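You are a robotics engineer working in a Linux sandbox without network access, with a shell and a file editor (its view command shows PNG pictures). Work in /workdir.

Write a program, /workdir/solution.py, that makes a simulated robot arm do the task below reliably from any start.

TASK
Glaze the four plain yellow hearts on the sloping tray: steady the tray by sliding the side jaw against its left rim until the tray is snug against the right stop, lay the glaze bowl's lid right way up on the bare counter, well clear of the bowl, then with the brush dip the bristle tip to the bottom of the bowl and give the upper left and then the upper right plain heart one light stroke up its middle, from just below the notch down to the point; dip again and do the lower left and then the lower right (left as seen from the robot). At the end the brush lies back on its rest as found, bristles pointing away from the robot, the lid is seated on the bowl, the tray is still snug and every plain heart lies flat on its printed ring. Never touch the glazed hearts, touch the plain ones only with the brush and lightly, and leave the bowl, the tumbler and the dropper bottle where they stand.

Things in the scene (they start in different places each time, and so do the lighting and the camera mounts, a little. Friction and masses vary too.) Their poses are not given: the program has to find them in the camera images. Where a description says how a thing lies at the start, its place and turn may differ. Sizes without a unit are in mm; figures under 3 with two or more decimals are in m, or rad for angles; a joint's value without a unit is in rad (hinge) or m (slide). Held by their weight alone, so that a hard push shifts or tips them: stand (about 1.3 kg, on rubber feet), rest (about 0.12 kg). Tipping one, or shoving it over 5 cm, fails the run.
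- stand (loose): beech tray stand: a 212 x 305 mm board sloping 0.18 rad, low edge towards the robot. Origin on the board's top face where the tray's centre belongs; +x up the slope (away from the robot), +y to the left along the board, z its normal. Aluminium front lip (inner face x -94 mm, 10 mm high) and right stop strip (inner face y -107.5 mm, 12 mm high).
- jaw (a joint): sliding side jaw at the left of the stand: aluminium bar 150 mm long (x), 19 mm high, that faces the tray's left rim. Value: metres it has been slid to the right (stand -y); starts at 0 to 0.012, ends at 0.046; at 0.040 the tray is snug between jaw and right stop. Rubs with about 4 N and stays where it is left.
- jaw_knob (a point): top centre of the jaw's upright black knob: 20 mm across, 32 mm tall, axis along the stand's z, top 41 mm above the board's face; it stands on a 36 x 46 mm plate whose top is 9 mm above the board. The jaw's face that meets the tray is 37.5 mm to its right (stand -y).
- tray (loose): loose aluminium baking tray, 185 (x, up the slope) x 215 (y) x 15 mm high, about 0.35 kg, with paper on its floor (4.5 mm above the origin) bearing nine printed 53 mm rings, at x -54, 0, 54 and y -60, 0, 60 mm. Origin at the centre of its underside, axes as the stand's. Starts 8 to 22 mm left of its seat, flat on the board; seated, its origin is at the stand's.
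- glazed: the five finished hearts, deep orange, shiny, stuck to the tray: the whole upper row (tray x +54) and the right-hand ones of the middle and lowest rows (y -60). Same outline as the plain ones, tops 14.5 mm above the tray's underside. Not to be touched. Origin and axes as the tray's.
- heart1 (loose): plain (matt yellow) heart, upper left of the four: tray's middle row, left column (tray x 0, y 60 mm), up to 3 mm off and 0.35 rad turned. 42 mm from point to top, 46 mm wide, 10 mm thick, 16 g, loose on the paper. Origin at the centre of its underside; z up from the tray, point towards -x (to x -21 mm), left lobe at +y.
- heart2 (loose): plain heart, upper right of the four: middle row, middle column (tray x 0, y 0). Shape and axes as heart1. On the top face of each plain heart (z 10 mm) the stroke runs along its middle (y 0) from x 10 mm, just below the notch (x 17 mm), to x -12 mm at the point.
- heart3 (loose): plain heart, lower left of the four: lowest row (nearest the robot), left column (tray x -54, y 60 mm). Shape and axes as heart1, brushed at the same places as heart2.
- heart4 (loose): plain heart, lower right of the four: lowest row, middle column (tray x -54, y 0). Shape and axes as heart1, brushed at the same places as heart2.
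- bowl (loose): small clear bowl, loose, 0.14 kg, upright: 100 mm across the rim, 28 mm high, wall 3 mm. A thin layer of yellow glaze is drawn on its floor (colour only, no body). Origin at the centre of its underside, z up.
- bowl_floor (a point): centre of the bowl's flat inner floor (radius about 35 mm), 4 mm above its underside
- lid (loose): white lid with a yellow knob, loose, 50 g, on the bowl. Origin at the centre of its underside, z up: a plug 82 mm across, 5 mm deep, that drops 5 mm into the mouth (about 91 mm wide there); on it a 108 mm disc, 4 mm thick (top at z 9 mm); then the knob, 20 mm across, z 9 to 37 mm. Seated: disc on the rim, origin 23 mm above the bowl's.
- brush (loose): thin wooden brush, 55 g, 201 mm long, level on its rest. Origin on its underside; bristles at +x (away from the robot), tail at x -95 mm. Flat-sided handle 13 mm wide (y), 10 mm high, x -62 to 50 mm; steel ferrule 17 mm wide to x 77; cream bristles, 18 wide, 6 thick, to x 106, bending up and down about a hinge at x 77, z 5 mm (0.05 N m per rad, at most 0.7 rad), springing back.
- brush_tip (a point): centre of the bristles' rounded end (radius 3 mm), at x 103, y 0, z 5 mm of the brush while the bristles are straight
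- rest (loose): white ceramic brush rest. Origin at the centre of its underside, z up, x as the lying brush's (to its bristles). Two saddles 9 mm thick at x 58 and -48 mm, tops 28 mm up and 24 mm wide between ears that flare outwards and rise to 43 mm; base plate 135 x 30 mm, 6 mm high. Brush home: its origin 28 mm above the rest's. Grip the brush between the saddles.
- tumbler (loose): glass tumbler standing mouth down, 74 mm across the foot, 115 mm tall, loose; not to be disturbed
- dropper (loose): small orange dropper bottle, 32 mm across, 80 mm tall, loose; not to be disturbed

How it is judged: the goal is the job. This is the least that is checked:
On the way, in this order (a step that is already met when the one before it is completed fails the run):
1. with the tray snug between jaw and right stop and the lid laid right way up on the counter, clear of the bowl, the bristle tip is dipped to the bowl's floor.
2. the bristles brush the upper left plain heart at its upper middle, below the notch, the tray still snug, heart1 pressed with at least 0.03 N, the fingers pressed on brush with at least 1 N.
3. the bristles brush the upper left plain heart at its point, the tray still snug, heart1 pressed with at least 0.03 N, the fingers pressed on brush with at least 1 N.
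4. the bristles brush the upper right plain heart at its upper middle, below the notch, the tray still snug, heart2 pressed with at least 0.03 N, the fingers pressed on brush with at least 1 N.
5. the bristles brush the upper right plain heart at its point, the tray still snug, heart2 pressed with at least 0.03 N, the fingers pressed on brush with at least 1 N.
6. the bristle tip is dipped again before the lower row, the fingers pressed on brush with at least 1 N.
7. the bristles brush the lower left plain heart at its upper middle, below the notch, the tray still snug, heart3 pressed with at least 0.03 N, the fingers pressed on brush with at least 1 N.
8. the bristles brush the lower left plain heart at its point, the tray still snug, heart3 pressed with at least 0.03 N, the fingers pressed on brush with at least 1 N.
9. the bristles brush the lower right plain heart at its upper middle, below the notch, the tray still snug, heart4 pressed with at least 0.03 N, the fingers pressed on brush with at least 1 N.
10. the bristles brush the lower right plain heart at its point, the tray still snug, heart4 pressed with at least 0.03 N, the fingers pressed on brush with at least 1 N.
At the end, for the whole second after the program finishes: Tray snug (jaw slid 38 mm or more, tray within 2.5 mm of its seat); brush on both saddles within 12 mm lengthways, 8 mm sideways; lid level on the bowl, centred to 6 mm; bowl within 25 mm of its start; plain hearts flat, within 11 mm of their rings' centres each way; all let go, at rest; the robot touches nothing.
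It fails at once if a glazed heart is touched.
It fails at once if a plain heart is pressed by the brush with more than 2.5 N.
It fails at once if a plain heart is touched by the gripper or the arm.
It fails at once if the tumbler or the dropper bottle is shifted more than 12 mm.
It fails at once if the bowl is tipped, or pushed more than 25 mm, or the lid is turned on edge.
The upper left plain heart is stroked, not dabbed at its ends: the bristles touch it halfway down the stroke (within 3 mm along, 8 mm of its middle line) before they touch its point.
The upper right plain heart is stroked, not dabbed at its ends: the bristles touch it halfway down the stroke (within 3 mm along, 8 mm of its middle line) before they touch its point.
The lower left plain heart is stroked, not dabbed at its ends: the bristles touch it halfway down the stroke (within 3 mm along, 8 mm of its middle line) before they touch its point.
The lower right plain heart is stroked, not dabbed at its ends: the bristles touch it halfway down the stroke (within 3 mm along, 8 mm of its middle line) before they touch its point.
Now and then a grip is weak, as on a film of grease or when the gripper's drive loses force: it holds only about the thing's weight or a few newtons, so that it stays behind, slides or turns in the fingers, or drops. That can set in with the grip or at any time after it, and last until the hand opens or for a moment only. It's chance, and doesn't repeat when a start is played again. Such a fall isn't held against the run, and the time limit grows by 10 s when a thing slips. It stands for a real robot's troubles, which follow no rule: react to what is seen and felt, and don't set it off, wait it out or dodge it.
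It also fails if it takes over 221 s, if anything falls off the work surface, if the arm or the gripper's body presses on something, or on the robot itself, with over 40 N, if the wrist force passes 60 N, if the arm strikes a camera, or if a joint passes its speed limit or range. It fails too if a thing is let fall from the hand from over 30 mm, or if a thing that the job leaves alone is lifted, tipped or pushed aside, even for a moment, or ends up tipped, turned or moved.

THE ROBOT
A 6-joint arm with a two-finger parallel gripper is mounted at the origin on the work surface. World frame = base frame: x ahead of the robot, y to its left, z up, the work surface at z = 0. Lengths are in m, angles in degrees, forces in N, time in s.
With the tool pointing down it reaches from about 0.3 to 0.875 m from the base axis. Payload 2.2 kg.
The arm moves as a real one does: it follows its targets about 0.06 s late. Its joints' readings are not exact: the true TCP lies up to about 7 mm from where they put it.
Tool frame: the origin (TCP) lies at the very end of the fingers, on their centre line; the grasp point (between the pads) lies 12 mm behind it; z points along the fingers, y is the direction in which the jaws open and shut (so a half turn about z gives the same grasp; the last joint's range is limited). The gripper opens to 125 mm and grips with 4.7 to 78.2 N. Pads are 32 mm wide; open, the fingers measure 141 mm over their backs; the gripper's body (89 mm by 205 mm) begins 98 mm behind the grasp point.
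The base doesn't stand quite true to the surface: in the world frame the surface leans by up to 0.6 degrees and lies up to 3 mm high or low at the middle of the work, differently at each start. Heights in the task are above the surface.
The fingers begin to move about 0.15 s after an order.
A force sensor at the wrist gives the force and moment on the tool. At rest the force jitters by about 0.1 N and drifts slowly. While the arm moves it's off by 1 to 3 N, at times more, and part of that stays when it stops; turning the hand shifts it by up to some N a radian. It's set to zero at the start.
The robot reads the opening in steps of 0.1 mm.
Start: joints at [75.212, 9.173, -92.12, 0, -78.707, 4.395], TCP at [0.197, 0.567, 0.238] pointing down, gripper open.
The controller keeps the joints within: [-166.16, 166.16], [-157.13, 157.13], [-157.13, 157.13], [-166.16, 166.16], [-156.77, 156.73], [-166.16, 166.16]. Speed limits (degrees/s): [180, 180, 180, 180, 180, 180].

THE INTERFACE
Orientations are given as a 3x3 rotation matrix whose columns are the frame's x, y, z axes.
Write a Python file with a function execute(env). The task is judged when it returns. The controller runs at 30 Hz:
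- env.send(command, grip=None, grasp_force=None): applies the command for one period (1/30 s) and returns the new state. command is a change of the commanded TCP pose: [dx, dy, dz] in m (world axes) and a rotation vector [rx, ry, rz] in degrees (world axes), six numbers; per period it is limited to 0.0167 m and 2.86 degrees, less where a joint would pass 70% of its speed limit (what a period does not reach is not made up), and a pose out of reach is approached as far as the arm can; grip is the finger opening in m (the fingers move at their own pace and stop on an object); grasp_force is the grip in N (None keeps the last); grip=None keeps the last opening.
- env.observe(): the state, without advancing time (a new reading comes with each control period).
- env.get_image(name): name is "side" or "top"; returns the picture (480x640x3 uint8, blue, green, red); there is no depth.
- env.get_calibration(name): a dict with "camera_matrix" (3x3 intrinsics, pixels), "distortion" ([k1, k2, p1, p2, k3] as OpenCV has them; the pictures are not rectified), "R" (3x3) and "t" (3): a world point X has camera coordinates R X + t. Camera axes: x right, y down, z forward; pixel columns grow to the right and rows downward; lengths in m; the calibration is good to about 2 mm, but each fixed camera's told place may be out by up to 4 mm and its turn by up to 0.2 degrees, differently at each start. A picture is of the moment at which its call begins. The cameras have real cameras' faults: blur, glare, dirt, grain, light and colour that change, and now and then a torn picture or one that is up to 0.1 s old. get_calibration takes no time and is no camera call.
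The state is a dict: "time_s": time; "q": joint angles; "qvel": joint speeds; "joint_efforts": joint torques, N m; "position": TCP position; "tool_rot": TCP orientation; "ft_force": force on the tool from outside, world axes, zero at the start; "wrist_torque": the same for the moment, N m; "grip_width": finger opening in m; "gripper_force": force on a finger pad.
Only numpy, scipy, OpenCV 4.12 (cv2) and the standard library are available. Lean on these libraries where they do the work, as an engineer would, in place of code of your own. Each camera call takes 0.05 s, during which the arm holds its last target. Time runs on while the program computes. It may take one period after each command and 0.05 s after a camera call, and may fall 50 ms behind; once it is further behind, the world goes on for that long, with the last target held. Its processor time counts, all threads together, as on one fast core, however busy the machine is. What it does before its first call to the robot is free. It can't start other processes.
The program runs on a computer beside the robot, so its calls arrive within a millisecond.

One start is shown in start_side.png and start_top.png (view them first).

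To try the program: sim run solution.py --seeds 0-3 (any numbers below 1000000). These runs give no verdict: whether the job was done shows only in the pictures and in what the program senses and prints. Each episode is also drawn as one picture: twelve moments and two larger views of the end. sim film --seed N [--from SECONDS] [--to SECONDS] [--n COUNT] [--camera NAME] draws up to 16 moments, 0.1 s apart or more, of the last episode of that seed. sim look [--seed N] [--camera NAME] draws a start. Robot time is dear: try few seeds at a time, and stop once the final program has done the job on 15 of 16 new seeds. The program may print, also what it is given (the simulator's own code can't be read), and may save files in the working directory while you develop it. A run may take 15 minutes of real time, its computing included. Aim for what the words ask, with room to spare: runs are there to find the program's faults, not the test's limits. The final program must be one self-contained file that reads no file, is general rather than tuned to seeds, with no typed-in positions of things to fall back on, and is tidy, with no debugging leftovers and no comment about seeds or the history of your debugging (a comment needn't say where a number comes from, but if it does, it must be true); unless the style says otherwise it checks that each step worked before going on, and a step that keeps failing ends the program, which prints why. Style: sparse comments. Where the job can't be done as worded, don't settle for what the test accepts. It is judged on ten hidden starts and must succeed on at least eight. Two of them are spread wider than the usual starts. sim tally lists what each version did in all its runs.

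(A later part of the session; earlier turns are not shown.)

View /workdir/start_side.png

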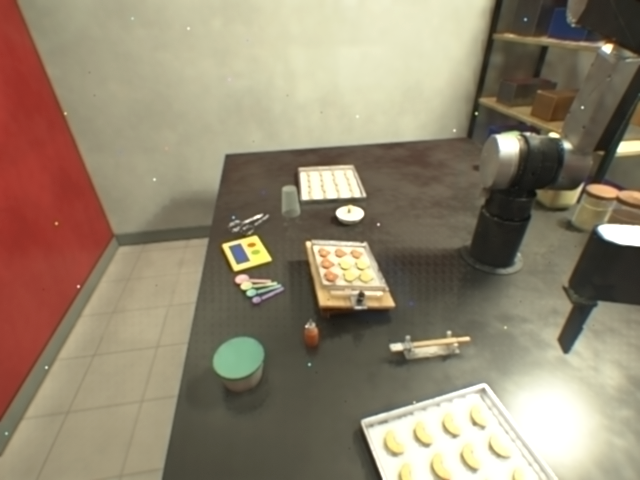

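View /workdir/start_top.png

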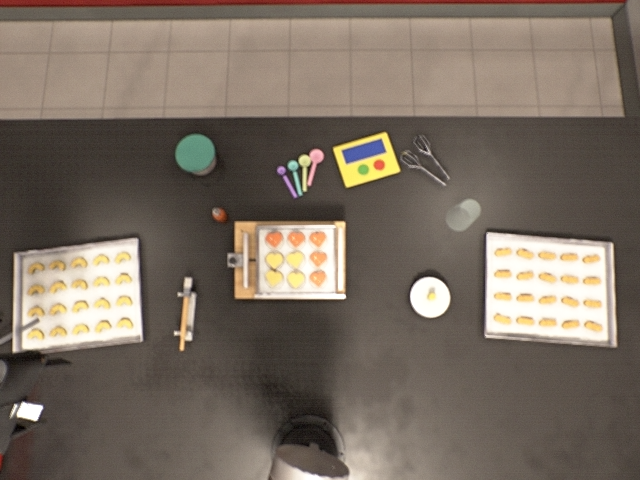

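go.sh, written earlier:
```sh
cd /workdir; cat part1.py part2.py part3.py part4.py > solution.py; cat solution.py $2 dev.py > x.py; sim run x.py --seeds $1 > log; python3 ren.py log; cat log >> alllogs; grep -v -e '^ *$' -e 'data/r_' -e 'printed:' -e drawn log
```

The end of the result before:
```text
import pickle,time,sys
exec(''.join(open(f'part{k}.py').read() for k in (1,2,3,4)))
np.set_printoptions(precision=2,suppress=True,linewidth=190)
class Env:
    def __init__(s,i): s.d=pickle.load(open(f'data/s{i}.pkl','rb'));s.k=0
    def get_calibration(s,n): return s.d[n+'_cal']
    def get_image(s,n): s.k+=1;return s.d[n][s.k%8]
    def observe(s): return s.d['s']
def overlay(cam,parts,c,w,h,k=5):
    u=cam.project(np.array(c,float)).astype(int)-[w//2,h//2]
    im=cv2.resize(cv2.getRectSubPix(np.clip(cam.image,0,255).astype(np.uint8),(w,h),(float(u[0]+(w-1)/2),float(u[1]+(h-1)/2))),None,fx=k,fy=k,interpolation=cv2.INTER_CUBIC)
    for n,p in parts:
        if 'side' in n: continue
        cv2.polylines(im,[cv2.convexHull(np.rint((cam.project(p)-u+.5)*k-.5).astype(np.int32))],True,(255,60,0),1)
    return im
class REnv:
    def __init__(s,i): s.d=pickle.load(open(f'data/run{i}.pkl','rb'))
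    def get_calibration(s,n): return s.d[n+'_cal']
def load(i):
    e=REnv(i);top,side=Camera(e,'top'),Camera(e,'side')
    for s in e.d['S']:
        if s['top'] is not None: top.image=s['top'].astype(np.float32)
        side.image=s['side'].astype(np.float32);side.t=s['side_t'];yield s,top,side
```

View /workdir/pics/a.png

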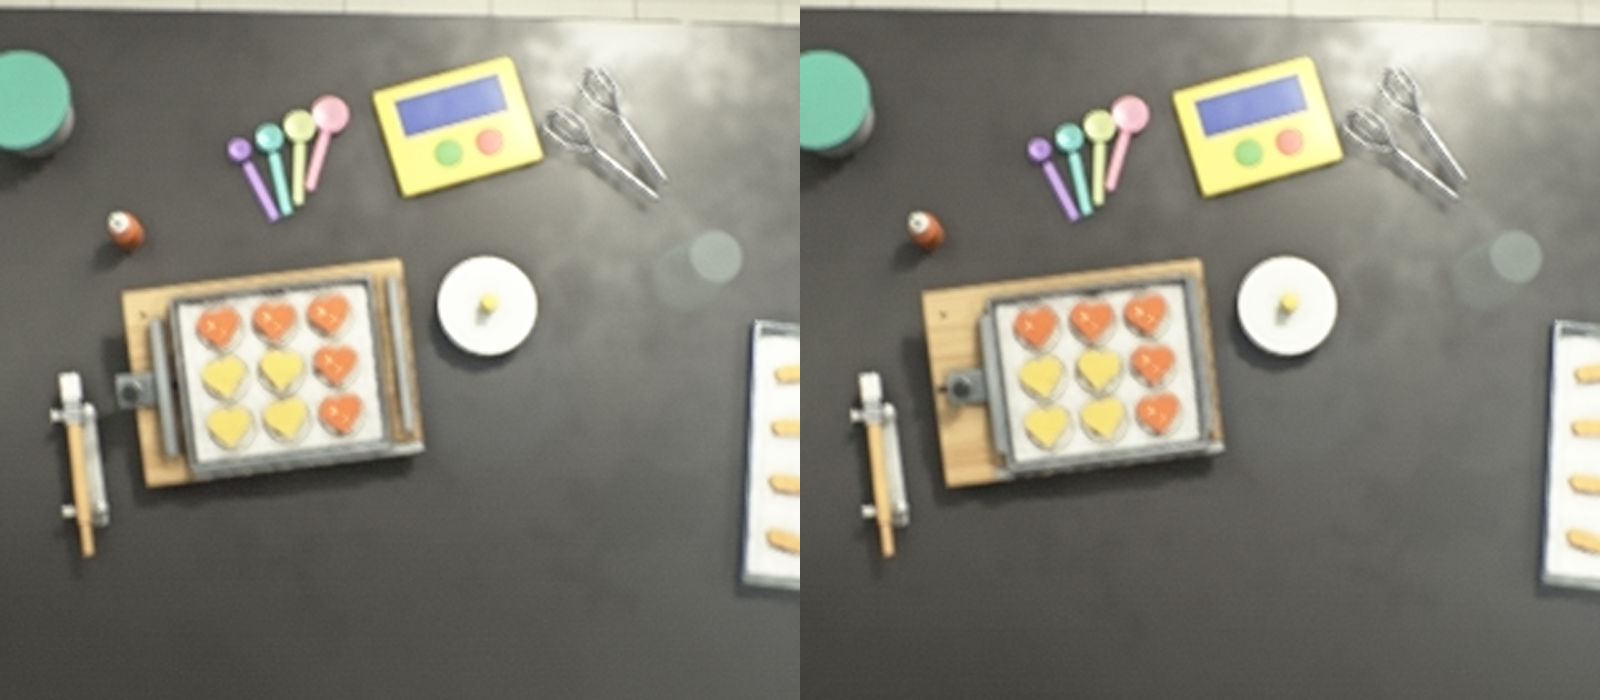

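```bash
cd /workdir && sed -i 's/knob = stand @ pose(0, KNOB_Y - self.stand\[4\])/knob = stand @ pose(0, KNOB_Y - max(self.stand[4], 0))/' part4.py && bash go.sh 100-103
```

```text
seed 100: ran (144.18 s, 3.47 s of it while the program computed)
  peaks (forces smoothed over 0.04 s; joint_speed as a share of its limit): {'wrist_N': 24.51, 'joint_speed': 0.46}
    0.0 stand [572.85   9.74  -0.18  20.01   5.41] lid [ 468.78 -216.01] rest [495.25 320.42  -0.29] place [ 303. -216.]
    19.6 stopped True
    27.2 stand [572.17   8.82  -0.18   1.95  39.08] off [ 0.98 -9.72  4.74] hearts [-1.42  1.81  0.15  0.64  0.47  0.42  0.17  1.35  0.43  2.52 -1.11  0.29]
    46.3 lid [ 302.94 -216.63] bowl [ 468.78 -216.01] off [ 1.2  -9.25  3.52] True
    view [-185.  100.  111.]
    56.2 picked [ 2.24 -5.42  5.53] [ 0.4 12. ]
    66.5 bend 4.9 surface err 0.2 59.0:[-1.8 -0.7  0.4]
    75.7 bend 6.2 surface err 3.0 69.7:[-1.9 -0.4  0.4]
          drag 0.027 Fn 0.37
    83.2 bend 6.2 surface err 3.0 
          drag 0.028 Fn 0.50
    95.3 bend 5.1 surface err 1.2 87.9:[-1.8 -0.4  0.4]
    103.5 bend 6.1 surface err 3.7 98.5:[-1.8 -0.4  0.4]
          drag 0.023 Fn 0.44
    111.0 bend 6.1 surface err 2.0 
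          drag 0.035 Fn 0.59
    121.5 laid True True
    124.4 seen [ 0.56 -0.22 -1.92  0.5  -0.01] contrast 1.04
    124.4 returned 115.6:[-1.6 -0.3  0.4]
    124.4 lid [ 302.88 -216.62] bowl [ 468.07 -215.94] off [ 1.2  -9.25  3.52] True
    141.2 lid [ 470.05 -216.71] bowl [ 467.96 -215.93] off [ 1.2  -9.25  3.52] True
    end hearts moved [-0.04  0.01  0.01  0.18  0.09  0.02  0.32 -0.22  0.04  0.06 -0.18  0.02] stand [-0.04 -0.07 -0.    0.05 -0.03] rest [-0.22  0.39 -0.01]
    done
    q3 min -137 q6 -12 90
seed 101: ran (148.64 s, 3.49 s of it while the program computed)
  peaks (forces smoothed over 0.04 s; joint_speed as a share of its limit): {'wrist_N': 24.32, 'joint_speed': 0.4}
    0.0 stand [468.79  69.54   0.04  24.78  -6.11] lid [ 475.22 -353.44] rest [473.79 306.75   0.02] place [ 309. -354.]
    20.2 stopped True
    27.2 stand [467.72  69.33   0.04   4.9   41.68] off [ 3.97 -4.81  7.59] hearts [-2.19  0.62  0.   -3.55  2.03 -0.05 -0.55 -0.15 -0.   -0.23 -2.33  0.2 ]
    47.7 lid [ 309.76 -353.34] bowl [ 475.22 -353.44] off [ 3.86 -4.97  5.49] True
    view [-157.72   60.    111.  ]
    57.2 picked [ 3.92 -1.52  9.15] [ 0.4 12. ]
    68.7 bend 5.8 surface err 0.9 60.4:[2.2 1.8 0.6]
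    77.3 bend 6.7 surface err 3.0 72.2:[2.4 2.4 0.8]
          drag 0.028 Fn 0.43
    84.9 bend 6.7 surface err 2.3 
          drag 0.029 Fn 0.56
    98.0 bend 5.8 surface err 0.9 89.7:[2.2 1.9 0.7]
    106.6 bend 6.6 surface err 1.6 101.5:[2.2 2.5 0.6]
          drag 0.031 Fn 0.63
    114.2 bend 6.6 surface err 3.0 
          drag 0.026 Fn 0.42
    125.4 laid True True
    127.9 seen [-0.69 -0.39  2.    1.38 -0.01] contrast 1.04
    127.9 returned 118.7:[2.2 2.4 0.7]
    127.9 lid [ 309.77 -353.37] bowl [ 475.44 -355.26] off [ 3.86 -4.97  5.49] True
    145.7 lid [ 477.17 -356.58] bowl [ 475.44 -355.27] off [ 3.86 -4.97  5.49] True
    end hearts moved [ 0.05 -0.   -0.01 -0.13  0.13 -0.    0.01  0.06  0.01  0.01 -0.09  0.01] stand [-0.04  0.01 -0.    0.2   0.02] rest [-0.1   0.32 -0.  ]
    done
    q3 min -137 q6 -12 72
seed 102: ran (151.97 s, 3.42 s of it while the program computed)
  peaks (forces smoothed over 0.04 s; joint_speed as a share of its limit): {'wrist_N': 25.02, 'joint_speed': 0.44}
    0.0 stand [482.21 -24.66  -0.08  24.41  -3.52] lid [ 606.62 -326.5 ] rest [449.04 393.4    0.22] place [ 441. -327.]
    19.9 stopped True
    27.6 stand [481.22 -24.82  -0.08   3.38  29.35] off [ 5.65 -1.44  4.04] hearts [-1.89 -2.46  0.17 -0.6   2.72  0.28 -2.21 -0.3   0.29 -2.58  0.51  0.17]
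    48.3 lid [ 441.56 -326.57] bowl [ 606.62 -326.5 ] off [ 5.77 -1.2   7.66] True
    view [-171.22   60.    111.  ]
    57.8 picked [4.35 4.23 4.48] [ 0.4 12. ]
    69.5 bend 5.6 surface err -4.2 60.9:[ 1.  -1.5 -0. ]
    79.4 bend 6.4 surface err -3.7 73.2:[ 0.9 -1.   0. ]
          drag 0.030 Fn 0.51
    87.7 bend 6.4 surface err -3.0 
          drag 0.013 Fn 0.61
    100.6 bend 5.8 surface err -3.1 92.2:[ 0.7 -0.8 -0.2]
    110.1 bend 6.4 surface err -1.9 104.4:[ 0.7 -0.6 -0.1]
          drag 0.020 Fn 0.56
    118.4 bend 6.4 surface err -3.3 
          drag 0.030 Fn 0.54
    129.0 laid True True
    131.4 seen [ 0.86  1.3  -2.52 -1.4  -0.01] contrast 1.01
    131.4 returned 122.9:[ 0.7 -0.6 -0.3]
    131.4 lid [ 441.55 -326.57] bowl [ 607.05 -327.22] off [ 5.77 -1.2   7.66] True
    148.8 lid [ 606.92 -326.94] bowl [ 607.04 -327.21] off [ 5.77 -1.2   7.66] True
    end hearts moved [ 0.12 -0.11  0.01  0.01  0.07  0.    0.09 -0.05  0.    0.01  0.02  0.  ] stand [-0.    0.    0.    0.03 -1.96] rest [ 0.17  0.23 -0.01]
    done
    q3 min -136 q6 -22 65
seed 103: ran (144.95 s, 3.38 s of it while the program computed)
  peaks (forces smoothed over 0.04 s; joint_speed as a share of its limit): {'wrist_N': 26.08, 'joint_speed': 0.43}
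    0.0 stand [486.63   7.17   0.14  12.53  10.87] lid [ 437.4  -235.09] rest [589.66 225.77  -0.26] place [ 270. -234.]
    18.8 stopped True
    26.0 stand [486.34   6.54   0.14   0.92  39.96] off [2.91 4.36 6.13] hearts [ 0.92 -1.29 -0.02  3.6  -1.21 -0.25 -1.68  1.5  -0.21 -2.63  0.28 -0.15]
    46.2 lid [ 271.35 -233.34] bowl [ 437.4  -235.09] off [2.81 4.17 6.69] True
    view [-176.34   80.    111.  ]
    54.9 picked [ 0.62 -4.21  7.39] [ 0.4 12. ]
    65.5 bend 5.4 surface err -0.2 57.9:[ 0.4 -1.8  0.4]
    74.2 bend 6.4 surface err 0.2 68.7:[ 0.4 -1.8  0.5]
          drag 0.033 Fn 0.38
    82.2 bend 6.4 surface err -0.8 
          drag 0.032 Fn 0.67
    94.3 bend 5.4 surface err -0.2 86.7:[ 0.  -2.1  0.6]
    102.8 bend 6.4 surface err -0.1 97.5:[ 0.4 -1.7  0.3]
          drag 0.034 Fn 0.51
    110.7 bend 6.4 surface err 0.6 
          drag 0.024 Fn 0.71
    121.3 laid True True
    124.3 seen [ 0.    0.   15.17  1.3   0.11] contrast 0.82
    124.3 s, putting the brush back: the brush does not lie on its rest
    124.3 seen [-2.25 -0.77  5.93 -1.88 -0.05] contrast 0.41
    124.3 returned 115.3:[ 0.5 -1.9  0.5]
    124.3 lid [ 271.31 -233.35] bowl [ 437.56 -234.09] off [2.81 4.17 6.69] True
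    142.2 lid [ 438.05 -234.53] bowl [ 437.46 -234.19] off [2.81 4.17 6.69] True
    end hearts moved [-0.13  0.06 -0.02  0.02  0.05 -0.06  0.09  0.02 -0.01  0.23  0.01 -0.01] stand [ 0.   -0.14 -0.    0.12 -0.16] rest [ 1.79 -4.29 -0.05]
    done
    q3 min -139 q6 -18 73
4 run
```

```bash
cd /workdir && cat > t20.py <<'E'
from t1 import *
S=[(s['t'],s['top'],s['side']) for s,_,_ in load(103) if s['tag']=='look']
print([round(s[0],1) for s in S])
s,top,side=next(load(103))
rows=[]
for cam,k in ((top,1),(side,2)):
    r=[]
    for q in (S[0],S[2],S[3],S[-1]):
        cam.image=q[k].astype(np.float32);r.append(overlay(cam,[],(590,226,30),100,120,4))
    rows.append(np.hstack(r))
cv2.imwrite('pics/a.png',np.vstack(rows))
E
python3 t20.py
```

View /workdir/pics/a.png

```text
[0.0, 26.0, 46.2, 124.3, 124.3, 124.3, 142.2]
```

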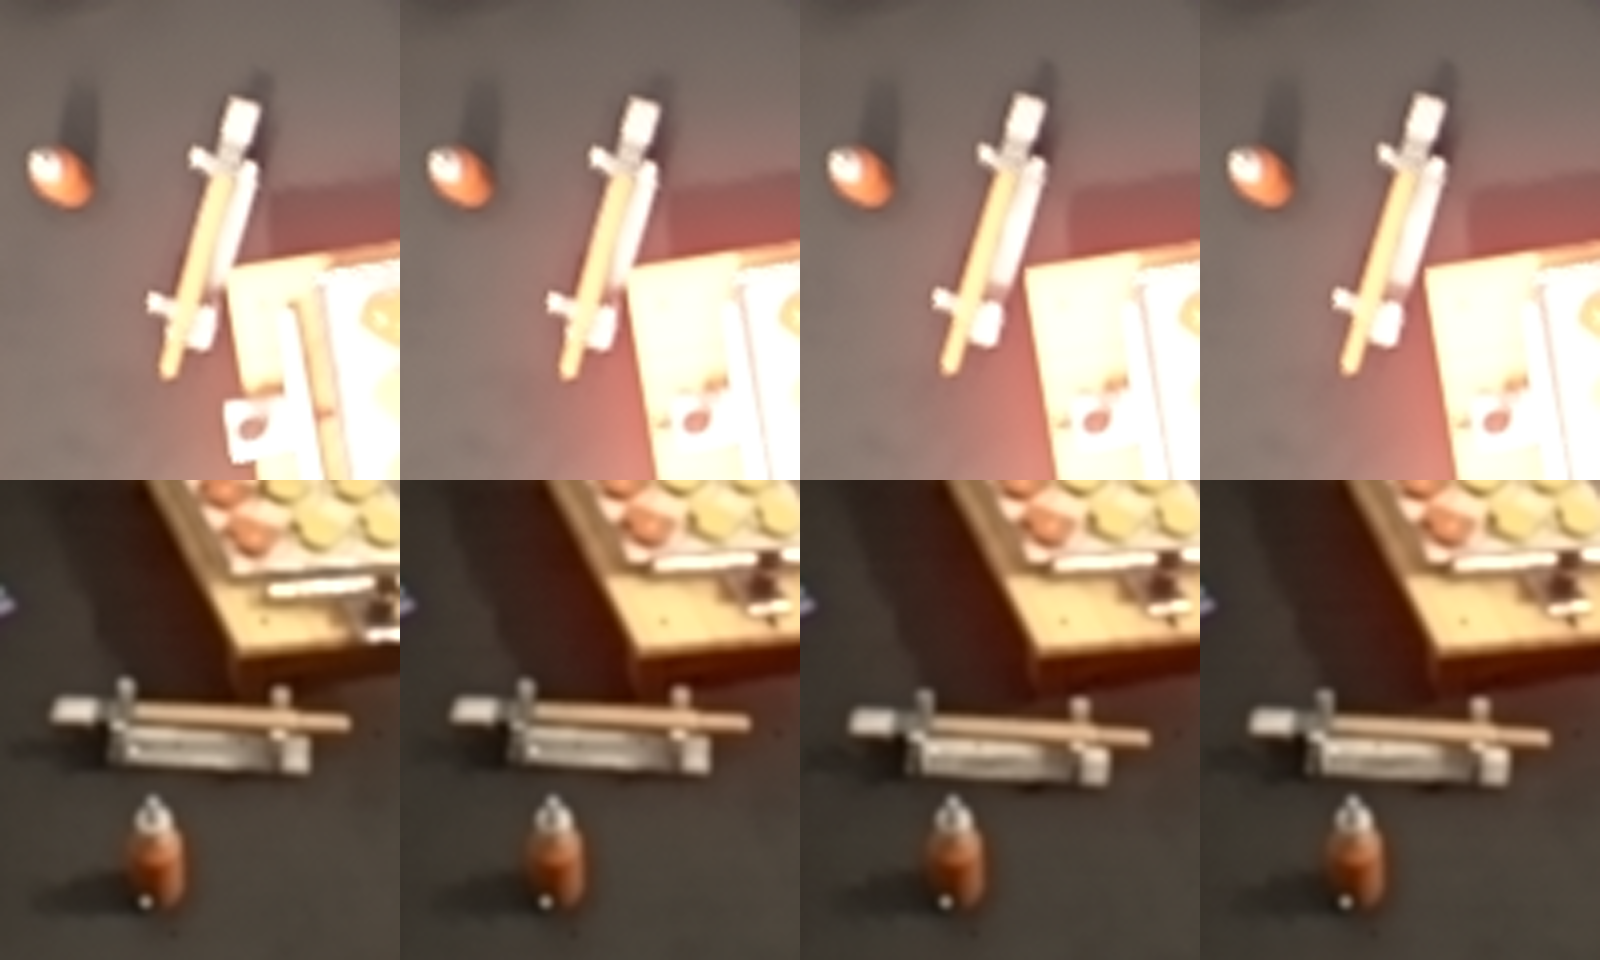

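```bash
cd /workdir && export OMP_NUM_THREADS=1 OPENBLAS_NUM_THREADS=1; cat t9.py; cat > t21.py <<'E'
from t1 import *
import re
L=pickle.load(open('data/run103.pkl','rb'))['L']
for s in L:
    if 52.6<s['time_s']<55 : print(round(s['time_s'],2),s['position']*1e3,s['ft_force'],s['wrist_torque'],round(s['grip_width']*1e3,1),round(s['gripper_force'],3))
for i in range(44):
    j=Job(Env(i));j.arm.target=j.PARK if 0 else j.arm.target
    j.look=lambda:(j.top.shoot(8),j.side.shoot(5));j.survey()
    st=stand_pose(*j.stand[:3])
    p=apply(inv(st)@j.home,[(-10,0,5),(30,0,5)])
    d=np.hypot(np.maximum(np.abs(p[:,0])-106.5,0),p[:,1]-183).min()
    print(i,round(d),round(norm(j.bowl-j.stand[:2])),end=' | ')
E
python3 t21.py
```

```text
exec(open('t1.py').read())
A=[];pk=Plan.peak.__func__;sc=[]
def peak(cls,s):
    r=pk(cls,s);f=sys._getframe(1).f_code.co_name
    if f=='find_lid': sc.append((r[0],pk(cls,s*(Plan.distance(r[1:])>60))[0]))
    if f=='find_rest': sc.append((r[0],pk(cls,s*(Plan.distance(r[1:])>100))[0]))
    return r
Plan.peak=classmethod(peak)
for i in range(int(sys.argv[1]),int(sys.argv[2])):
    j=Job(Env(i));sc.clear()
    try:j.survey()
    except Failed as e: print(i,e);continue
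    tray=stand_pose(*j.stand[:3])@pose(0,j.stand[3]);H=fit_hearts(j.top,tray,RINGS)
    print(i,j.stand,j.rest,j.lid,(j.lid_place-j.bowl).round(),'lid',np.array(sc[0]),'rest',np.max(sc[1:],0),np.abs(H-RINGS).max(0))
    A.append(overlay(j.top,placed(tray,tray_model(H))+resting_model(*j.rest)+placed(pose(*j.lid,23),LID)+placed(pose(*j.lid_place),LID),(480,0,30),380,200,1.25))
while len(A)%4:A.append(A[0]*0)
cv2.imwrite(f'pics/s{sys.argv[1]}.png',np.vstack([np.hstack(A[k:k+4]) for k in range(0,len(A),4)]))
52.63 [608.76 215.71  43.33] [-0.03 -0.14 -0.48] [ 0.16  0.61 -0.01] 38.0 0.0
52.67 [608.78 215.71  43.34] [-0.04 -0.13 -0.51] [ 0.15  0.61 -0.  ] 38.0 0.0
52.7 [608.77 215.7   43.33] [-0.06 -0.16 -0.47] [0.16 0.6  0.  ] 38.0 0.0
52.73 [608.76 215.7   43.26] [-0.09 -0.14 -0.28] [0.18 0.6  0.  ] 38.0 0.0
52.77 [608.82 215.74  43.02] [-0.19 -0.41  0.03] [ 0.12  0.61 -0.01] 38.0 0.0
52.8 [609.06 216.08  42.54] [ 0.28 -0.34 -0.02] [ 0.12  0.55 -0.01] 38.0 0.0
52.83 [609.11 216.57  41.65] [ 0.23 -0.06  0.46] [ 0.15  0.53 -0.  ] 38.0 0.0
52.87 [608.73 216.91  40.24] [0.47 0.22 0.5 ] [0.18 0.54 0.01] 38.0 0.0
52.9 [607.94 216.99  38.36] [0.45 0.09 0.03] [0.18 0.57 0.01] 38.0 0.0
52.93 [606.92 216.9   36.17] [ 0.78 -0.33 -0.38] [0.15 0.58 0.02] 38.0 0.0
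52.97 [605.84 216.8   33.89] [ 0.51 -0.19 -0.33] [ 0.15  0.61 -0.02] 38.0 0.0
53.0 [604.85 216.81  31.64] [ 0.26 -0.52 -0.7 ] [ 0.15  0.62 -0.02] 38.0 0.0
53.03 [603.98 216.93  29.5 ] [ 0.09 -0.45 -0.35] [ 0.16  0.62 -0.03] 38.0 0.0
53.07 [603.23 217.11  27.47] [-0.04  0.02 -0.55] [ 0.17  0.63 -0.01] 38.0 0.0
53.1 [602.55 217.32  25.53] [ 0.17 -0.08 -0.68] [ 0.16  0.6  -0.01] 38.0 0.0
53.13 [601.9  217.53  23.68] [ 0.14 -0.2  -0.67] [ 0.18  0.62 -0.  ] 38.0 0.0
53.17 [601.28 217.72  21.92] [ 0.21 -0.08 -0.21] [0.17 0.6  0.  ] 38.0 0.0
53.2 [600.68 217.87  20.27] [-0.32 -0.01 -0.68] [0.17 0.61 0.01] 38.0 0.0
53.23 [600.13 218.01  18.75] [-0.39 -0.07 -0.47] [ 0.17  0.62 -0.  ] 38.0 0.0
53.27 [599.64 218.12  17.4 ] [-0.21 -0.2  -0.45] [ 0.19  0.63 -0.01] 38.0 0.0
53.3 [599.22 218.21  16.25] [-0.3   0.09 -0.63] [ 0.17  0.62 -0.  ] 38.0 0.0
53.33 [598.88 218.29  15.34] [-0.53  0.06 -0.74] [ 0.16  0.61 -0.02] 38.0 0.0
53.37 [598.64 218.33  14.67] [-0.29  0.19 -0.87] [ 0.16  0.65 -0.  ] 38.0 0.0
53.4 [598.49 218.36  14.29] [-0.28  0.04 -1.01] [ 0.17  0.65 -0.  ] 38.0 0.0
53.43 [598.48 218.37  14.21] [-0.26 -0.13 -0.86] [0.16 0.64 0.01] 38.0 0.0
53.47 [598.64 218.44  14.39] [-0.08 -0.16 -0.62] [ 0.16  0.62 -0.02] 38.0 0.0
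53.5 [598.89 218.61  14.61] [ 0.15 -0.12 -0.33] [0.16 0.58 0.  ] 38.0 0.0
53.53 [598.98 218.74  14.66] [ 0.28  0.25 -0.19] [0.17 0.56 0.02] 38.0 0.0
53.57 [598.84 218.66  14.53] [-0.06  0.19 -0.39] [ 0.18  0.6  -0.02] 38.0 0.0
53.6 [598.68 218.5   14.38] [-0.33 -0.16 -0.55] [ 0.14  0.61 -0.01] 38.0 0.0
53.63 [598.67 218.45  14.35] [-0.24 -0.25 -0.8 ] [ 0.14  0.63 -0.01] 38.0 0.0
53.67 [598.79 218.56  14.46] [-0.05 -0.07 -0.5 ] [ 0.15  0.62 -0.  ] 38.0 0.0
53.7 [598.9  218.69  14.59] [ 0.05  0.15 -0.41] [ 0.17  0.59 -0.01] 38.0 0.0
53.73 [598.91 218.71  14.6 ] [ 0.06  0.11 -0.37] [0.19 0.58 0.  ] 38.0 0.0
53.77 [598.81 218.6   14.51] [ 0.14  0.19 -0.48] [ 0.17  0.58 -0.01] 38.0 0.0
53.8 [598.58 218.44  14.4 ] [ 0.14 -0.16 -0.49] [ 0.17  0.6  -0.01] 38.0 0.0
53.83 [598.3  218.33  14.32] [-0.12 -0.   -0.4 ] [ 0.17  0.62 -0.  ] 38.0 0.0
53.87 [598.09 218.28  14.3 ] [ 0.01  0.21 -0.45] [0.19 0.61 0.01] 38.0 0.0
53.9 [597.97 218.12  14.34] [ 0.03  0.17 -0.47] [ 0.19  0.62 -0.01] 38.0 0.0
53.93 [597.94 217.8   14.42] [ 0.19  0.19 -0.36] [ 0.18  0.6  -0.01] 38.0 0.0
53.97 [597.91 217.43  14.49] [ 0.03  0.23 -0.47] [ 0.18  0.61 -0.  ] 38.0 0.0
54.0 [597.87 217.06  14.54] [ 0.11  0.28 -0.45] [ 0.18  0.6  -0.01] 38.0 0.0
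54.03 [597.83 216.68  14.58] [-0.06  0.15 -0.56] [0.17 0.61 0.  ] 38.0 0.0
54.07 [597.81 216.27  14.62] [ 0.07  0.13 -0.45] [ 0.16  0.6  -0.  ] 38.0 0.0
54.1 [597.78 215.87  14.65] [ 0.02  0.17 -0.48] [ 0.15  0.61 -0.  ] 38.0 0.0
54.13 [597.74 215.47  14.67] [ 0.03  0.13 -0.61] [0.17 0.62 0.01] 38.0 0.0
54.17 [597.7  215.09  14.68] [ 0.09  0.26 -0.6 ] [0.17 0.59 0.  ] 38.0 0.0
54.2 [597.67 214.75  14.69] [ 0.06  0.16 -0.55] [0.25 0.63 0.02] 38.0 0.29
54.23 [597.71 214.69  14.73] [-0.07  1.18 -0.83] [0.4  0.65 0.07] 38.0 0.555
54.27 [597.7  214.69  14.77] [-0.28  0.99 -0.96] [0.39 0.67 0.05] 38.0 0.481
54.3 [597.74 214.76  14.74] [-0.26  1.09 -0.65] [0.31 0.64 0.05] 38.0 0.24
54.33 [597.73 214.73  14.62] [-0.53 -0.29 -0.12] [ 0.17  0.65 -0.  ] 38.0 0.223
54.37 [597.91 215.25  14.38] [-0.87 -1.45 -0.79] [ 0.05  0.65 -0.07] 38.0 0.0
54.4 [598.32 216.77  14.17] [-0.88 -1.24 -1.46] [ 0.06  0.65 -0.06] 38.0 0.0
54.43 [599.02 219.15  14.18] [-0.73 -0.67 -0.8 ] [ 0.13  0.67 -0.04] 38.0 0.0
54.47 [600.04 221.95  14.41] [-0.35 -0.3  -0.59] [ 0.2   0.61 -0.01] 38.0 0.0
54.5 [601.08 224.6   14.7 ] [ 0.48  0.98 -0.45] [0.25 0.55 0.03] 38.0 0.0
54.53 [601.8  226.58  14.93] [ 0.38  1.29 -0.83] [0.28 0.53 0.08] 38.0 0.0
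54.57 [602.04 227.52  15.01] [ 0.32  1.08 -0.38] [0.26 0.55 0.06] 38.0 0.0
54.6 [601.84 227.44  14.9 ] [-0.11  0.6  -0.31] [0.23 0.57 0.02] 38.0 0.0
54.63 [601.4  226.87  14.65] [-0.49 -0.52 -0.45] [ 0.15  0.63 -0.02] 38.0 0.0
54.67 [601.14 226.48  14.44] [-0.41 -0.65 -0.68] [ 0.13  0.65 -0.04] 36.9 0.0
54.7 [601.13 226.44  14.45] [-0.55 -0.76 -0.77] [ 0.1   0.65 -0.03] 32.0 0.0
54.73 [601.26 226.57  14.61] [-0.02 -0.48 -0.42] [ 0.09  0.6  -0.05] 25.0 0.185
54.77 [601.29 226.51  14.69] [-0.38 -0.92 -0.21] [ 0.08  0.63 -0.04] 16.7 0.008
54.8 [601.37 226.67  14.66] [-0.02  0.04 -0.09] [ 0.22  0.52 -0.04] 12.8 44.901
54.83 [601.35 226.79  14.68] [-0.03  0.38 -1.15] [0.22 0.65 0.03] 12.8 44.895
54.87 [601.29 226.69  14.66] [-0.32 -0.04  0.03] [ 0.17  0.57 -0.02] 12.8 44.896
54.9 [601.34 226.65  14.67] [-0.12 -0.08 -0.6 ] [ 0.17  0.63 -0.01] 12.8 44.896
54.93 [601.35 226.64  14.66] [-0.1  -0.05 -0.32] [ 0.16  0.57 -0.01] 12.8 44.897
54.97 [601.31 226.66  14.67] [ 0.1   0.03 -0.7 ] [0.16 0.61 0.  ] 12.8 44.896
0 66 354 | 1 108 435 | 2 154 277 | 3 239 353 | 4 182 336 | 5 42 352 | 6 131 427 | 7 162 257 | 8 231 330 | 9 155 406 | 10 224 237 | 11 307 240 | 12 158 303 | 13 162 356 | 14 71 222 | 15 52 232 | 16 42 391 | 17 176 349 | 18 158 286 | 19 105 299 | 20 198 245 | 21 98 305 | 22 110 392 | 23 139 345 | 24 165 372 | 25 154 310 | 26 71 308 | 27 89 181 | 28 194 211 | 29 204 286 | 30 115 341 | 31 231 214 | 32 109 337 | 33 189 228 | 34 153 363 | 35 92 387 | 36 118 280 | 37 247 219 | 38 131 345 | 39 93 339 | 40 76 307 | 41 57 309 | 42 280 218 | 43 95 281 |
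```

```bash
cd /workdir && export OMP_NUM_THREADS=1 OPENBLAS_NUM_THREADS=1; python3 - <<'E'
def sub(f,*pairs):
    p=open(f).read()
    for a,b in pairs:
        assert p.count(a)==1,a
        p=p.replace(a,b)
    open(f,'w').write(p)
sub('part3.py',('''    def centre_on(self, size, what):
        """Feel for the thing between the open fingers and correct the offset by what was missed."""
        goal = self.target
        across, play = goal[:3, 1], (self.width - size) / 2
        contact = self.touch(across, 2 * play, what, speed=9.0)
        self.set_offset(self.offset - (local(goal, contact)[1] - play) * across)
''','''    def centre_on(self, size, what, obstacle):
        """Feel for the thing between the open fingers, moving away from an obstacle, and correct the offset."""
        goal = self.target
        across = goal[:3, 1] * (1 if local(goal, obstacle)[1] < 0 else -1)
        play = (self.width - size) / 2
        contact = self.touch(across, 2 * play, what, speed=9.0)
        self.set_offset(self.offset - ((contact - goal)[:3, 3] @ across - play) * across)
'''))
sub('part4.py',('''arm.centre_on(20, "the lid's knob")''','''arm.centre_on(20, "the lid's knob", self.tray)'''),
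('''arm.centre_on(13, "the brush")''','''arm.centre_on(13, "the brush", self.tray)'''),
('''        gap, jaw = self.stand[3:]
        if gap > (7 if stopped else 3) or jaw + gap < JAW_SNUG - (8 if stopped else 5):
''','''        # Shadows can pass for a few mm of gap, so a felt stop with the tray seen to have moved will do.
        gap = self.stand[3]
        if gap > (np.clip(self.first_gap - 4, 3, 7) if stopped else 3):
'''),
('''(gap {gap:.1f} mm, jaw at {jaw:.1f} mm)''','''(gap {gap:.1f} mm)'''),
('''        self.stand = find_stand(self.top)
''','''        self.stand = find_stand(self.top)
        self.first_gap = self.stand[3]
'''),
('''find_rest(self.top, self.side, clear)''','''find_rest(self.top, self.side, clear, self.board())'''),
('''    def survey(self):''','''    def board(self):
        return placed(stand_pose(*self.stand[:3]), BOARD)

    def survey(self):'''),
('''(1, 1, 1, 1, 0.01), rounds=4)''','''(1, 1, 1, 1, 0.01), rounds=4, hidden=self.board())'''),
('''contact @ self.hold)[2]) < 3
        arm.fingers(38)''','''contact @ self.hold)[2]) < 3
        arm.fingers(34)'''),
)
sub('part2.py',('def find_rest(top, side, allowed):','def find_rest(top, side, allowed, hidden):'),('place, (1, 1, 0.01))','place, (1, 1, 0.01), hidden=hidden)'))
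E
cat > t22.py <<'E'
from t1 import *
G=load(103);s,top,side=next(G)
st=find_stand(top);B=placed(stand_pose(*st[:3]),BOARD)
r0=fit([top],resting_model,(589.66,225.77,-.26),(1,1,.01));r=fit([top],resting_model,r0,(1,1,.01),hidden=B);print(r0,r)
c=end_contrast(top,pose(*r[:2],28,r[2]));A=[overlay(top,resting_model(*r),(590,226,30),100,120,4)]
for s,top,side in G:
    if s['tag']!='look':continue
    yaw=r[2]
    lying=lambda x,y,a,b,t:pose(x,y,28,yaw)@pose(a,b,0,t)
    model=lambda x,y,*sh:placed(pose(x,y,0,yaw),REST)+placed(lying(x,y,*sh),BRUSH)
    for h in ((),B):
        seen=fit([top],model,(*r[:2],0,0,0),(1,1,1,1,.01),rounds=4,hidden=h);print(round(s['t']),seen-np.r_[r[:2],0,0,0],end_contrast(top,lying(*seen))/c)
    A.append(overlay(top,model(*seen),(590,226,30),100,120,4))
cv2.imwrite('pics/a.png',np.hstack([A[0],A[2],A[3],A[-1]]))
E
python3 t22.py
```

View /workdir/pics/a.png

```text
[589.63 225.8   -0.26] [589.62 225.79  -0.26]
26 [-0.16  0.13  0.28 -0.2  -0.  ] 0.9909643
26 [-0.22  0.09  0.29 -0.12 -0.  ] 0.9916128
46 [-0.21  0.09  0.3  -0.15 -0.  ] 0.99159026
46 [-0.21  0.13  0.32 -0.17 -0.  ] 0.9921059
124 [-12.93   2.14  14.62   1.14   0.11] 0.81734
124 [ 3.08 10.14  0.4  -6.79  0.08] 0.72685724
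124 [-13.45   2.16  15.16   1.14   0.11] 0.8154355
124 [ 3.14 10.24  0.54 -7.43  0.09] 0.7628361
124 [-13.52   2.04  15.05   1.27   0.11] 0.81546646
124 [ 3.09 10.16  0.53 -6.82  0.08] 0.728095
142 [-12.26   1.74  13.73   1.3    0.11] 0.816676
142 [ 3.25 10.29  0.38 -7.62  0.09] 0.7710803
```

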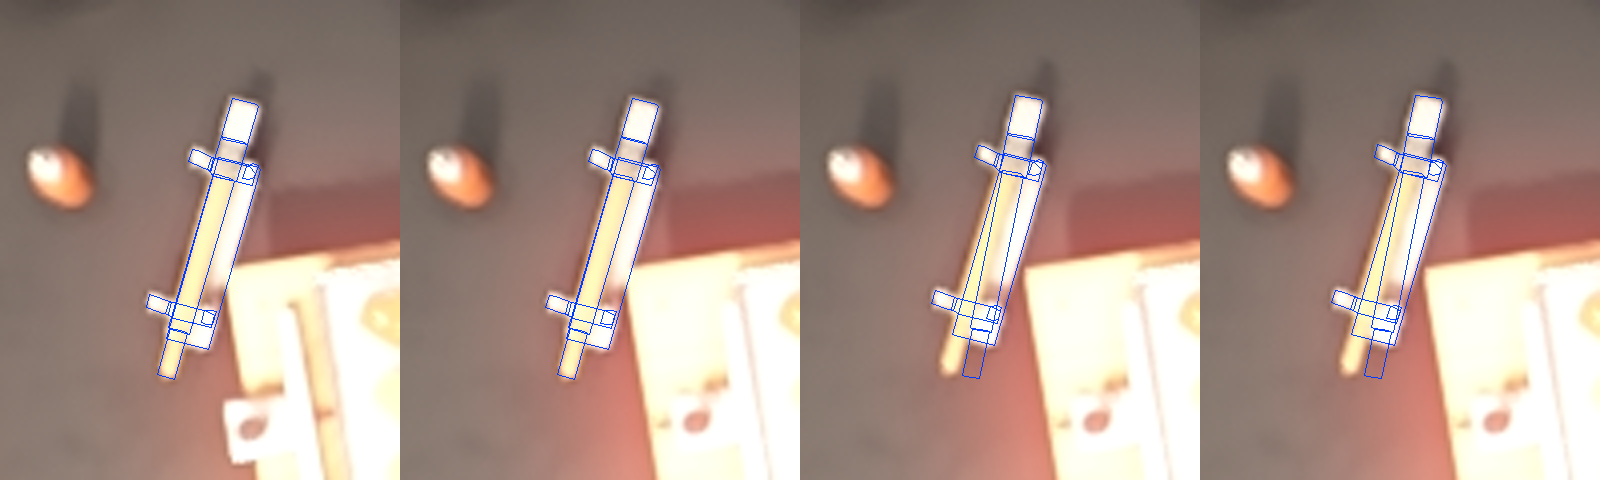

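```bash
cd /workdir && export OMP_NUM_THREADS=1 OPENBLAS_NUM_THREADS=1; cat > ed.py <<'E'
def sub(f,*pairs):
    p=open(f).read()
    for a,b in pairs:
        assert p.count(a)==1,a
        p=p.replace(a,b)
    open(f,'w').write(p)
E
python3 - <<'E'
from ed import sub
sub('part4.py',('''        seen = fit([self.top], model, (*self.rest[:2], 0, 0, 0),''','''        starts = (self.home @ pose(0, across) for across in (0, 5, -5, 10, -10, 15, -15))
        start = next((T for T in starts if end_contrast(self.top, T) > 0.7 * self.contrast), self.home)
        seen = fit([self.top], model, (*start[:2, 3], 0, 0, 0),'''))
sub('t22.py',("    for h in ((),B):","    home=pose(*r[:2],28,r[2]);print([round(end_contrast(top,home@pose(0,a))/c,2) for a in (0,5,-5,10,-10,15,-15)]);T=next((T for T in (home@pose(0,a) for a in (0,5,-5,10,-10,15,-15)) if end_contrast(top,T)>.7*c),home)\n    for h in (B,):"),("model,(*r[:2],0,0,0)","model,(*T[:2,3],0,0,0)"))
E
python3 t22.py; bash go.sh 103-106
```

```text
[589.63 225.8   -0.26] [589.62 225.79  -0.26]
[np.float32(0.99), np.float32(0.85), np.float32(0.88), np.float32(0.26), np.float32(0.35), np.float32(0.42), np.float32(0.41)]
26 [-0.22  0.09  0.29 -0.12 -0.  ] 0.9916128
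[np.float32(0.99), np.float32(0.86), np.float32(0.89), np.float32(0.27), np.float32(0.35), np.float32(0.43), np.float32(0.41)]
46 [-0.21  0.13  0.32 -0.17 -0.  ] 0.9921059
[np.float32(0.24), np.float32(0.67), np.float32(0.54), np.float32(0.97), np.float32(0.58), np.float32(1.0), np.float32(0.44)]
124 [ 2.74  9.72 -0.07  1.72 -0.01] 1.0019485
[np.float32(0.24), np.float32(0.67), np.float32(0.54), np.float32(0.97), np.float32(0.58), np.float32(1.0), np.float32(0.44)]
124 [ 2.79  9.7  -0.15  1.72 -0.01] 1.0008101
[np.float32(0.24), np.float32(0.66), np.float32(0.54), np.float32(0.97), np.float32(0.58), np.float32(1.0), np.float32(0.44)]
124 [ 2.76  9.72 -0.09  1.71 -0.01] 1.0012639
[np.float32(0.24), np.float32(0.66), np.float32(0.54), np.float32(0.97), np.float32(0.58), np.float32(1.0), np.float32(0.44)]
142 [ 2.82  9.71 -0.15  1.71 -0.01] 1.0036293
seed 103: ran (143.29 s, 3.01 s of it while the program computed)
  peaks (forces smoothed over 0.04 s; joint_speed as a share of its limit): {'wrist_N': 26.07, 'joint_speed': 0.43}
    0.0 stand [486.63   7.17   0.14  12.53  10.87] lid [ 437.4  -235.09] rest [589.66 225.77  -0.26] place [ 270. -234.]
    18.8 stopped True
    26.0 stand [486.34   6.51   0.14   0.97  39.89] off [2.9  4.33 6.13] hearts [ 0.94 -1.46 -0.02  3.58 -1.61 -0.21 -1.33  1.41 -0.22 -2.52  0.36 -0.16]
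    46.2 lid [ 271.36 -233.56] bowl [ 437.4  -235.09] off [2.93 4.38 6.69] True
    view [-176.34   60.    111.  ]
    55.4 picked [3.61 6.97 7.4 ] [ 0.4 12. ]
    65.9 bend 5.4 surface err -0.5 58.4:[ 1.  -1.8  0.3]
    74.4 bend 6.6 surface err 1.3 69.0:[ 0.8 -1.5  0.3]
          drag 0.024 Fn 0.43
    82.3 bend 6.4 surface err -0.3 
          drag 0.029 Fn 0.60
    94.3 bend 5.4 surface err 0.2 86.8:[ 1.  -1.6  0.3]
    102.6 bend 6.4 surface err 0.4 97.4:[ 0.8 -1.5  0.2]
          drag 0.028 Fn 0.53
    110.4 bend 6.4 surface err 1.1 
          drag 0.024 Fn 0.67
    120.9 laid True True
    123.9 seen [-0.36  0.16  1.07  0.27 -0.01] contrast 0.99
    123.9 returned 114.8:[ 0.8 -1.6  0.3]
    123.9 lid [ 271.37 -233.57] bowl [ 437.53 -234.11] off [2.93 4.38 6.69] True
    140.6 lid [ 438.33 -234.75] bowl [ 437.53 -234.  ] off [2.93 4.38 6.69] True
    end hearts moved [-0.16  0.07 -0.    0.38  0.26 -0.09 -0.09  0.08 -0.   -0.14  0.    0.01] stand [ 0.   -0.06  0.    0.01 -0.02] rest [ 0.07  0.19 -0.01]
    done
    q3 min -139 q6 -18 73
seed 104: ran (152.27 s, 3.02 s of it while the program computed)
  peaks (forces smoothed over 0.04 s; joint_speed as a share of its limit): {'wrist_N': 24.34, 'joint_speed': 0.42}
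    0.0 stand [514.88  -6.19  -0.15  22.31   4.9 ] lid [ 533.97 -308.3 ] rest [437.72 288.03   0.01] place [ 366. -309.]
    19.6 stopped True
    27.5 stand [514.14  -6.4   -0.15   4.26  41.15] off [-1.04 -3.41  3.18] hearts [ 1.96 -3.03  0.18  2.03 -1.59 -0.1  -1.57  0.97  0.05 -1.42  1.16  0.33]
    48.0 lid [ 366.36 -308.92] bowl [ 533.97 -308.3 ] off [-0.68 -2.79  5.83] False
    view [-185.   60.  111.]
    56.3 picked [-1.12  1.85  3.33] [ 0.4 12. ]
    67.4 bend 5.9 surface err -3.2 59.1:[ 3.7 -8.2 -1.8]
    76.7 bend 7.0 surface err -1.8 70.8:[ 3.5 -7.5 -1.8]
          drag 0.012 Fn 0.37
    85.0 bend 7.0 surface err -2.0 
          drag 0.012 Fn 0.51
    97.9 bend 5.9 surface err -5.1 89.4:[ 4.6 -8.  -1.2]
    107.2 bend 7.0 surface err -2.7 101.3:[ 3.9 -7.5 -1.7]
          drag 0.021 Fn 0.52
    111.3 s, stroking heart 4: the grip on the brush is in doubt
    118.6 bend 6.8 surface err -1.7 112.8:[ 2.9 -7.7 -1.8]
          drag 0.011 Fn 0.51
    129.8 laid True True
    132.3 seen [-0.45  0.94  2.43 -1.27 -0.01] contrast 0.97
    132.3 returned 123.5:[ 1.4 -7.1 -2. ]
    132.3 lid [ 366.36 -308.93] bowl [ 533.15 -309.54] off [-0.68 -2.79  5.83] False
    149.5 lid [ 533.16 -309.65] bowl [ 533.14 -309.54] off [-0.68 -2.79  5.83] True
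    end hearts moved [ 0.02  0.02  0.01  0.05  0.02 -0.   -0.06 -0.08  0.   -0.    0.01  0.  ] stand [ 0.   -0.01 -0.    0.1   0.14] rest [-0.09  0.2  -0.01]
    done
    q3 min -135 q6 -18 74
seed 105: ran (149.58 s, 3.27 s of it while the program computed)
  peaks (forces smoothed over 0.04 s; joint_speed as a share of its limit): {'wrist_N': 25.36, 'joint_speed': 0.42}
    0.0 stand [628.76 -71.71   0.    19.87   5.92] lid [ 442.3  -367.75] rest [537.44 284.02  -0.12] place [ 276. -369.]
    19.8 stopped True
    27.5 stand [628.32 -71.62   0.    -0.37  40.81] off [8.4  2.45 1.54] hearts [-2.02 -0.58 -0.19 -2.83 -1.45 -0.04 -0.22  0.33  0.18  0.24  0.72 -0.08]
    47.6 lid [ 276.37 -367.84] bowl [ 442.3  -367.75] off [6.98 0.74 0.28] True
    view [-185.  120.  111.]
    56.2 picked [9.12 8.38 2.65] [ 0.4 12. ]
    67.2 bend 5.6 surface err -2.8 59.0:[ 2.8 -1.3  0.2]
    76.8 bend 6.5 surface err -3.7 70.6:[ 3.  -1.3  1.4]
          drag 0.032 Fn 0.51
    85.3 bend 6.7 surface err -3.7 
          drag 0.034 Fn 0.51
    98.2 bend 5.6 surface err -2.8 90.0:[ 2.5 -1.7  0.1]
    107.5 bend 6.7 surface err -2.3 101.5:[ 3.  -1.4  1.4]
          drag 0.021 Fn 0.62
    115.8 bend 6.5 surface err -3.7 
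          drag 0.042 Fn 0.72
    126.4 laid True True
    129.2 seen [ 0.01  0.49  0.67 -0.23 -0.02] contrast 1.03
    129.2 returned 120.5:[ 2.8 -1.6  0.2]
    129.2 lid [ 276.37 -367.84] bowl [ 443.08 -368.17] off [6.98 0.74 0.28] True
    146.7 lid [ 443.49 -368.87] bowl [ 443.09 -368.17] off [6.98 0.74 0.28] True
    end hearts moved [ 0.    0.04 -0.01  0.07  0.03 -0.01  0.29 -0.01 -0.03 -0.11 -0.14 -0.01] stand [-0.14 -0.   -0.   -0.06 -0.08] rest [ 0.16  0.23 -0.02]
    done
    q3 min -133 q6 -22 73
seed 106: ran (148.8 s, 3.0 s of it while the program computed)
  peaks (forces smoothed over 0.04 s; joint_speed as a share of its limit): {'wrist_N': 24.05, 'joint_speed': 0.45}
    0.0 stand [512.21  66.43  -0.02  10.76  13.48] lid [ 499.03 -149.79] rest [480.59 326.44   0.26] place [ 333. -150.]
    18.4 stopped True
    25.5 stand [511.64  66.31  -0.02  -0.99  40.78] off [ 4.81 -3.68  2.51] hearts [-3.07 -0.2   0.35 -2.39 -1.21  0.15 -1.09 -0.23 -0.34 -1.67 -0.69 -0.3 ]
    44.8 lid [ 333.36 -148.7 ] bowl [ 499.03 -149.79] off [ 4.08 -6.1   4.78] True
    view [-185.   60.  111.]
    53.5 picked [ 3.92 -0.34  3.66] [ 0.4 12. ]
    53.9 s, dipping: it slid out of the fingers
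    56.3 seen [ 1.86  2.6  -4.35 -3.11 -0.02] contrast 0.99
    60.8 picked [ 3.92 -0.34  3.66] [ 0.4 12. ]
    71.8 bend 5.7 surface err 1.2 64.0:[-4.7 -2.6 -0.5]
    80.5 bend 6.6 surface err 1.3 75.0:[-4.6 -2.5 -0.5]
          drag 0.019 Fn 0.50
    88.2 bend 6.5 surface err 0.3 
          drag 0.020 Fn 0.60
    100.2 bend 5.7 surface err 1.2 92.8:[-4.5 -2.3 -0.5]
    108.9 bend 6.5 surface err 0.6 103.4:[-4.5 -2.5 -0.5]
          drag 0.021 Fn 0.50
    116.9 bend 6.5 surface err 0.1 
          drag 0.023 Fn 0.45
    127.3 laid True True
    129.8 seen [ 1.26  2.4  -3.06 -3.36 -0.02] contrast 1.03
    129.8 returned 121.4:[-4.5 -2.4 -0.4]
    129.8 lid [ 333.39 -148.69] bowl [ 499.51 -150.4 ] off [ 4.08 -6.1   4.78] True
    146.1 lid [ 501.23 -150.65] bowl [ 499.51 -150.41] off [ 4.08 -6.1   4.78] True
    end hearts moved [ 0.09  0.1   0.    0.06 -0.08  0.01  0.01  0.1  -0.01  0.02  0.14 -0.01] stand [-0.01  0.07 -0.   -0.15  0.11] rest [-0.36 -0.64 -0.03]
    done
    q3 min -138 q6 -6 53
4 run
```

```bash
cd /workdir && cat hv.py; python3 hv.py 104:59.1:70.8:101.3:123.5 105:70.6 106:75.0
```

View /workdir/pics/a.png

```text
exec(open('t1.py').read())
A=[]
for i in sys.argv[1:]:
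    i,*ts=i.split(':')
    for s,top,side in load(i):
        if s['tag']=='held' and (not ts or any(abs(s['t']-float(t))<.2 for t in ts)):
            im=overlay(side,placed(s['brush']@about_grip(*s['slip']),BRUSH),apply(s['brush'],(0,0,10)),90,75,4);cv2.putText(im,'%s %.1f'%(i,s['t']),(3,14),0,.5,(0,255,0));A.append(im)
A=A[:25]
while len(A)%5:A.append(A[0]*0)
cv2.imwrite('pics/a.png',np.vstack([np.hstack(A[k:k+5]) for k in range(0,len(A),5)]))
```

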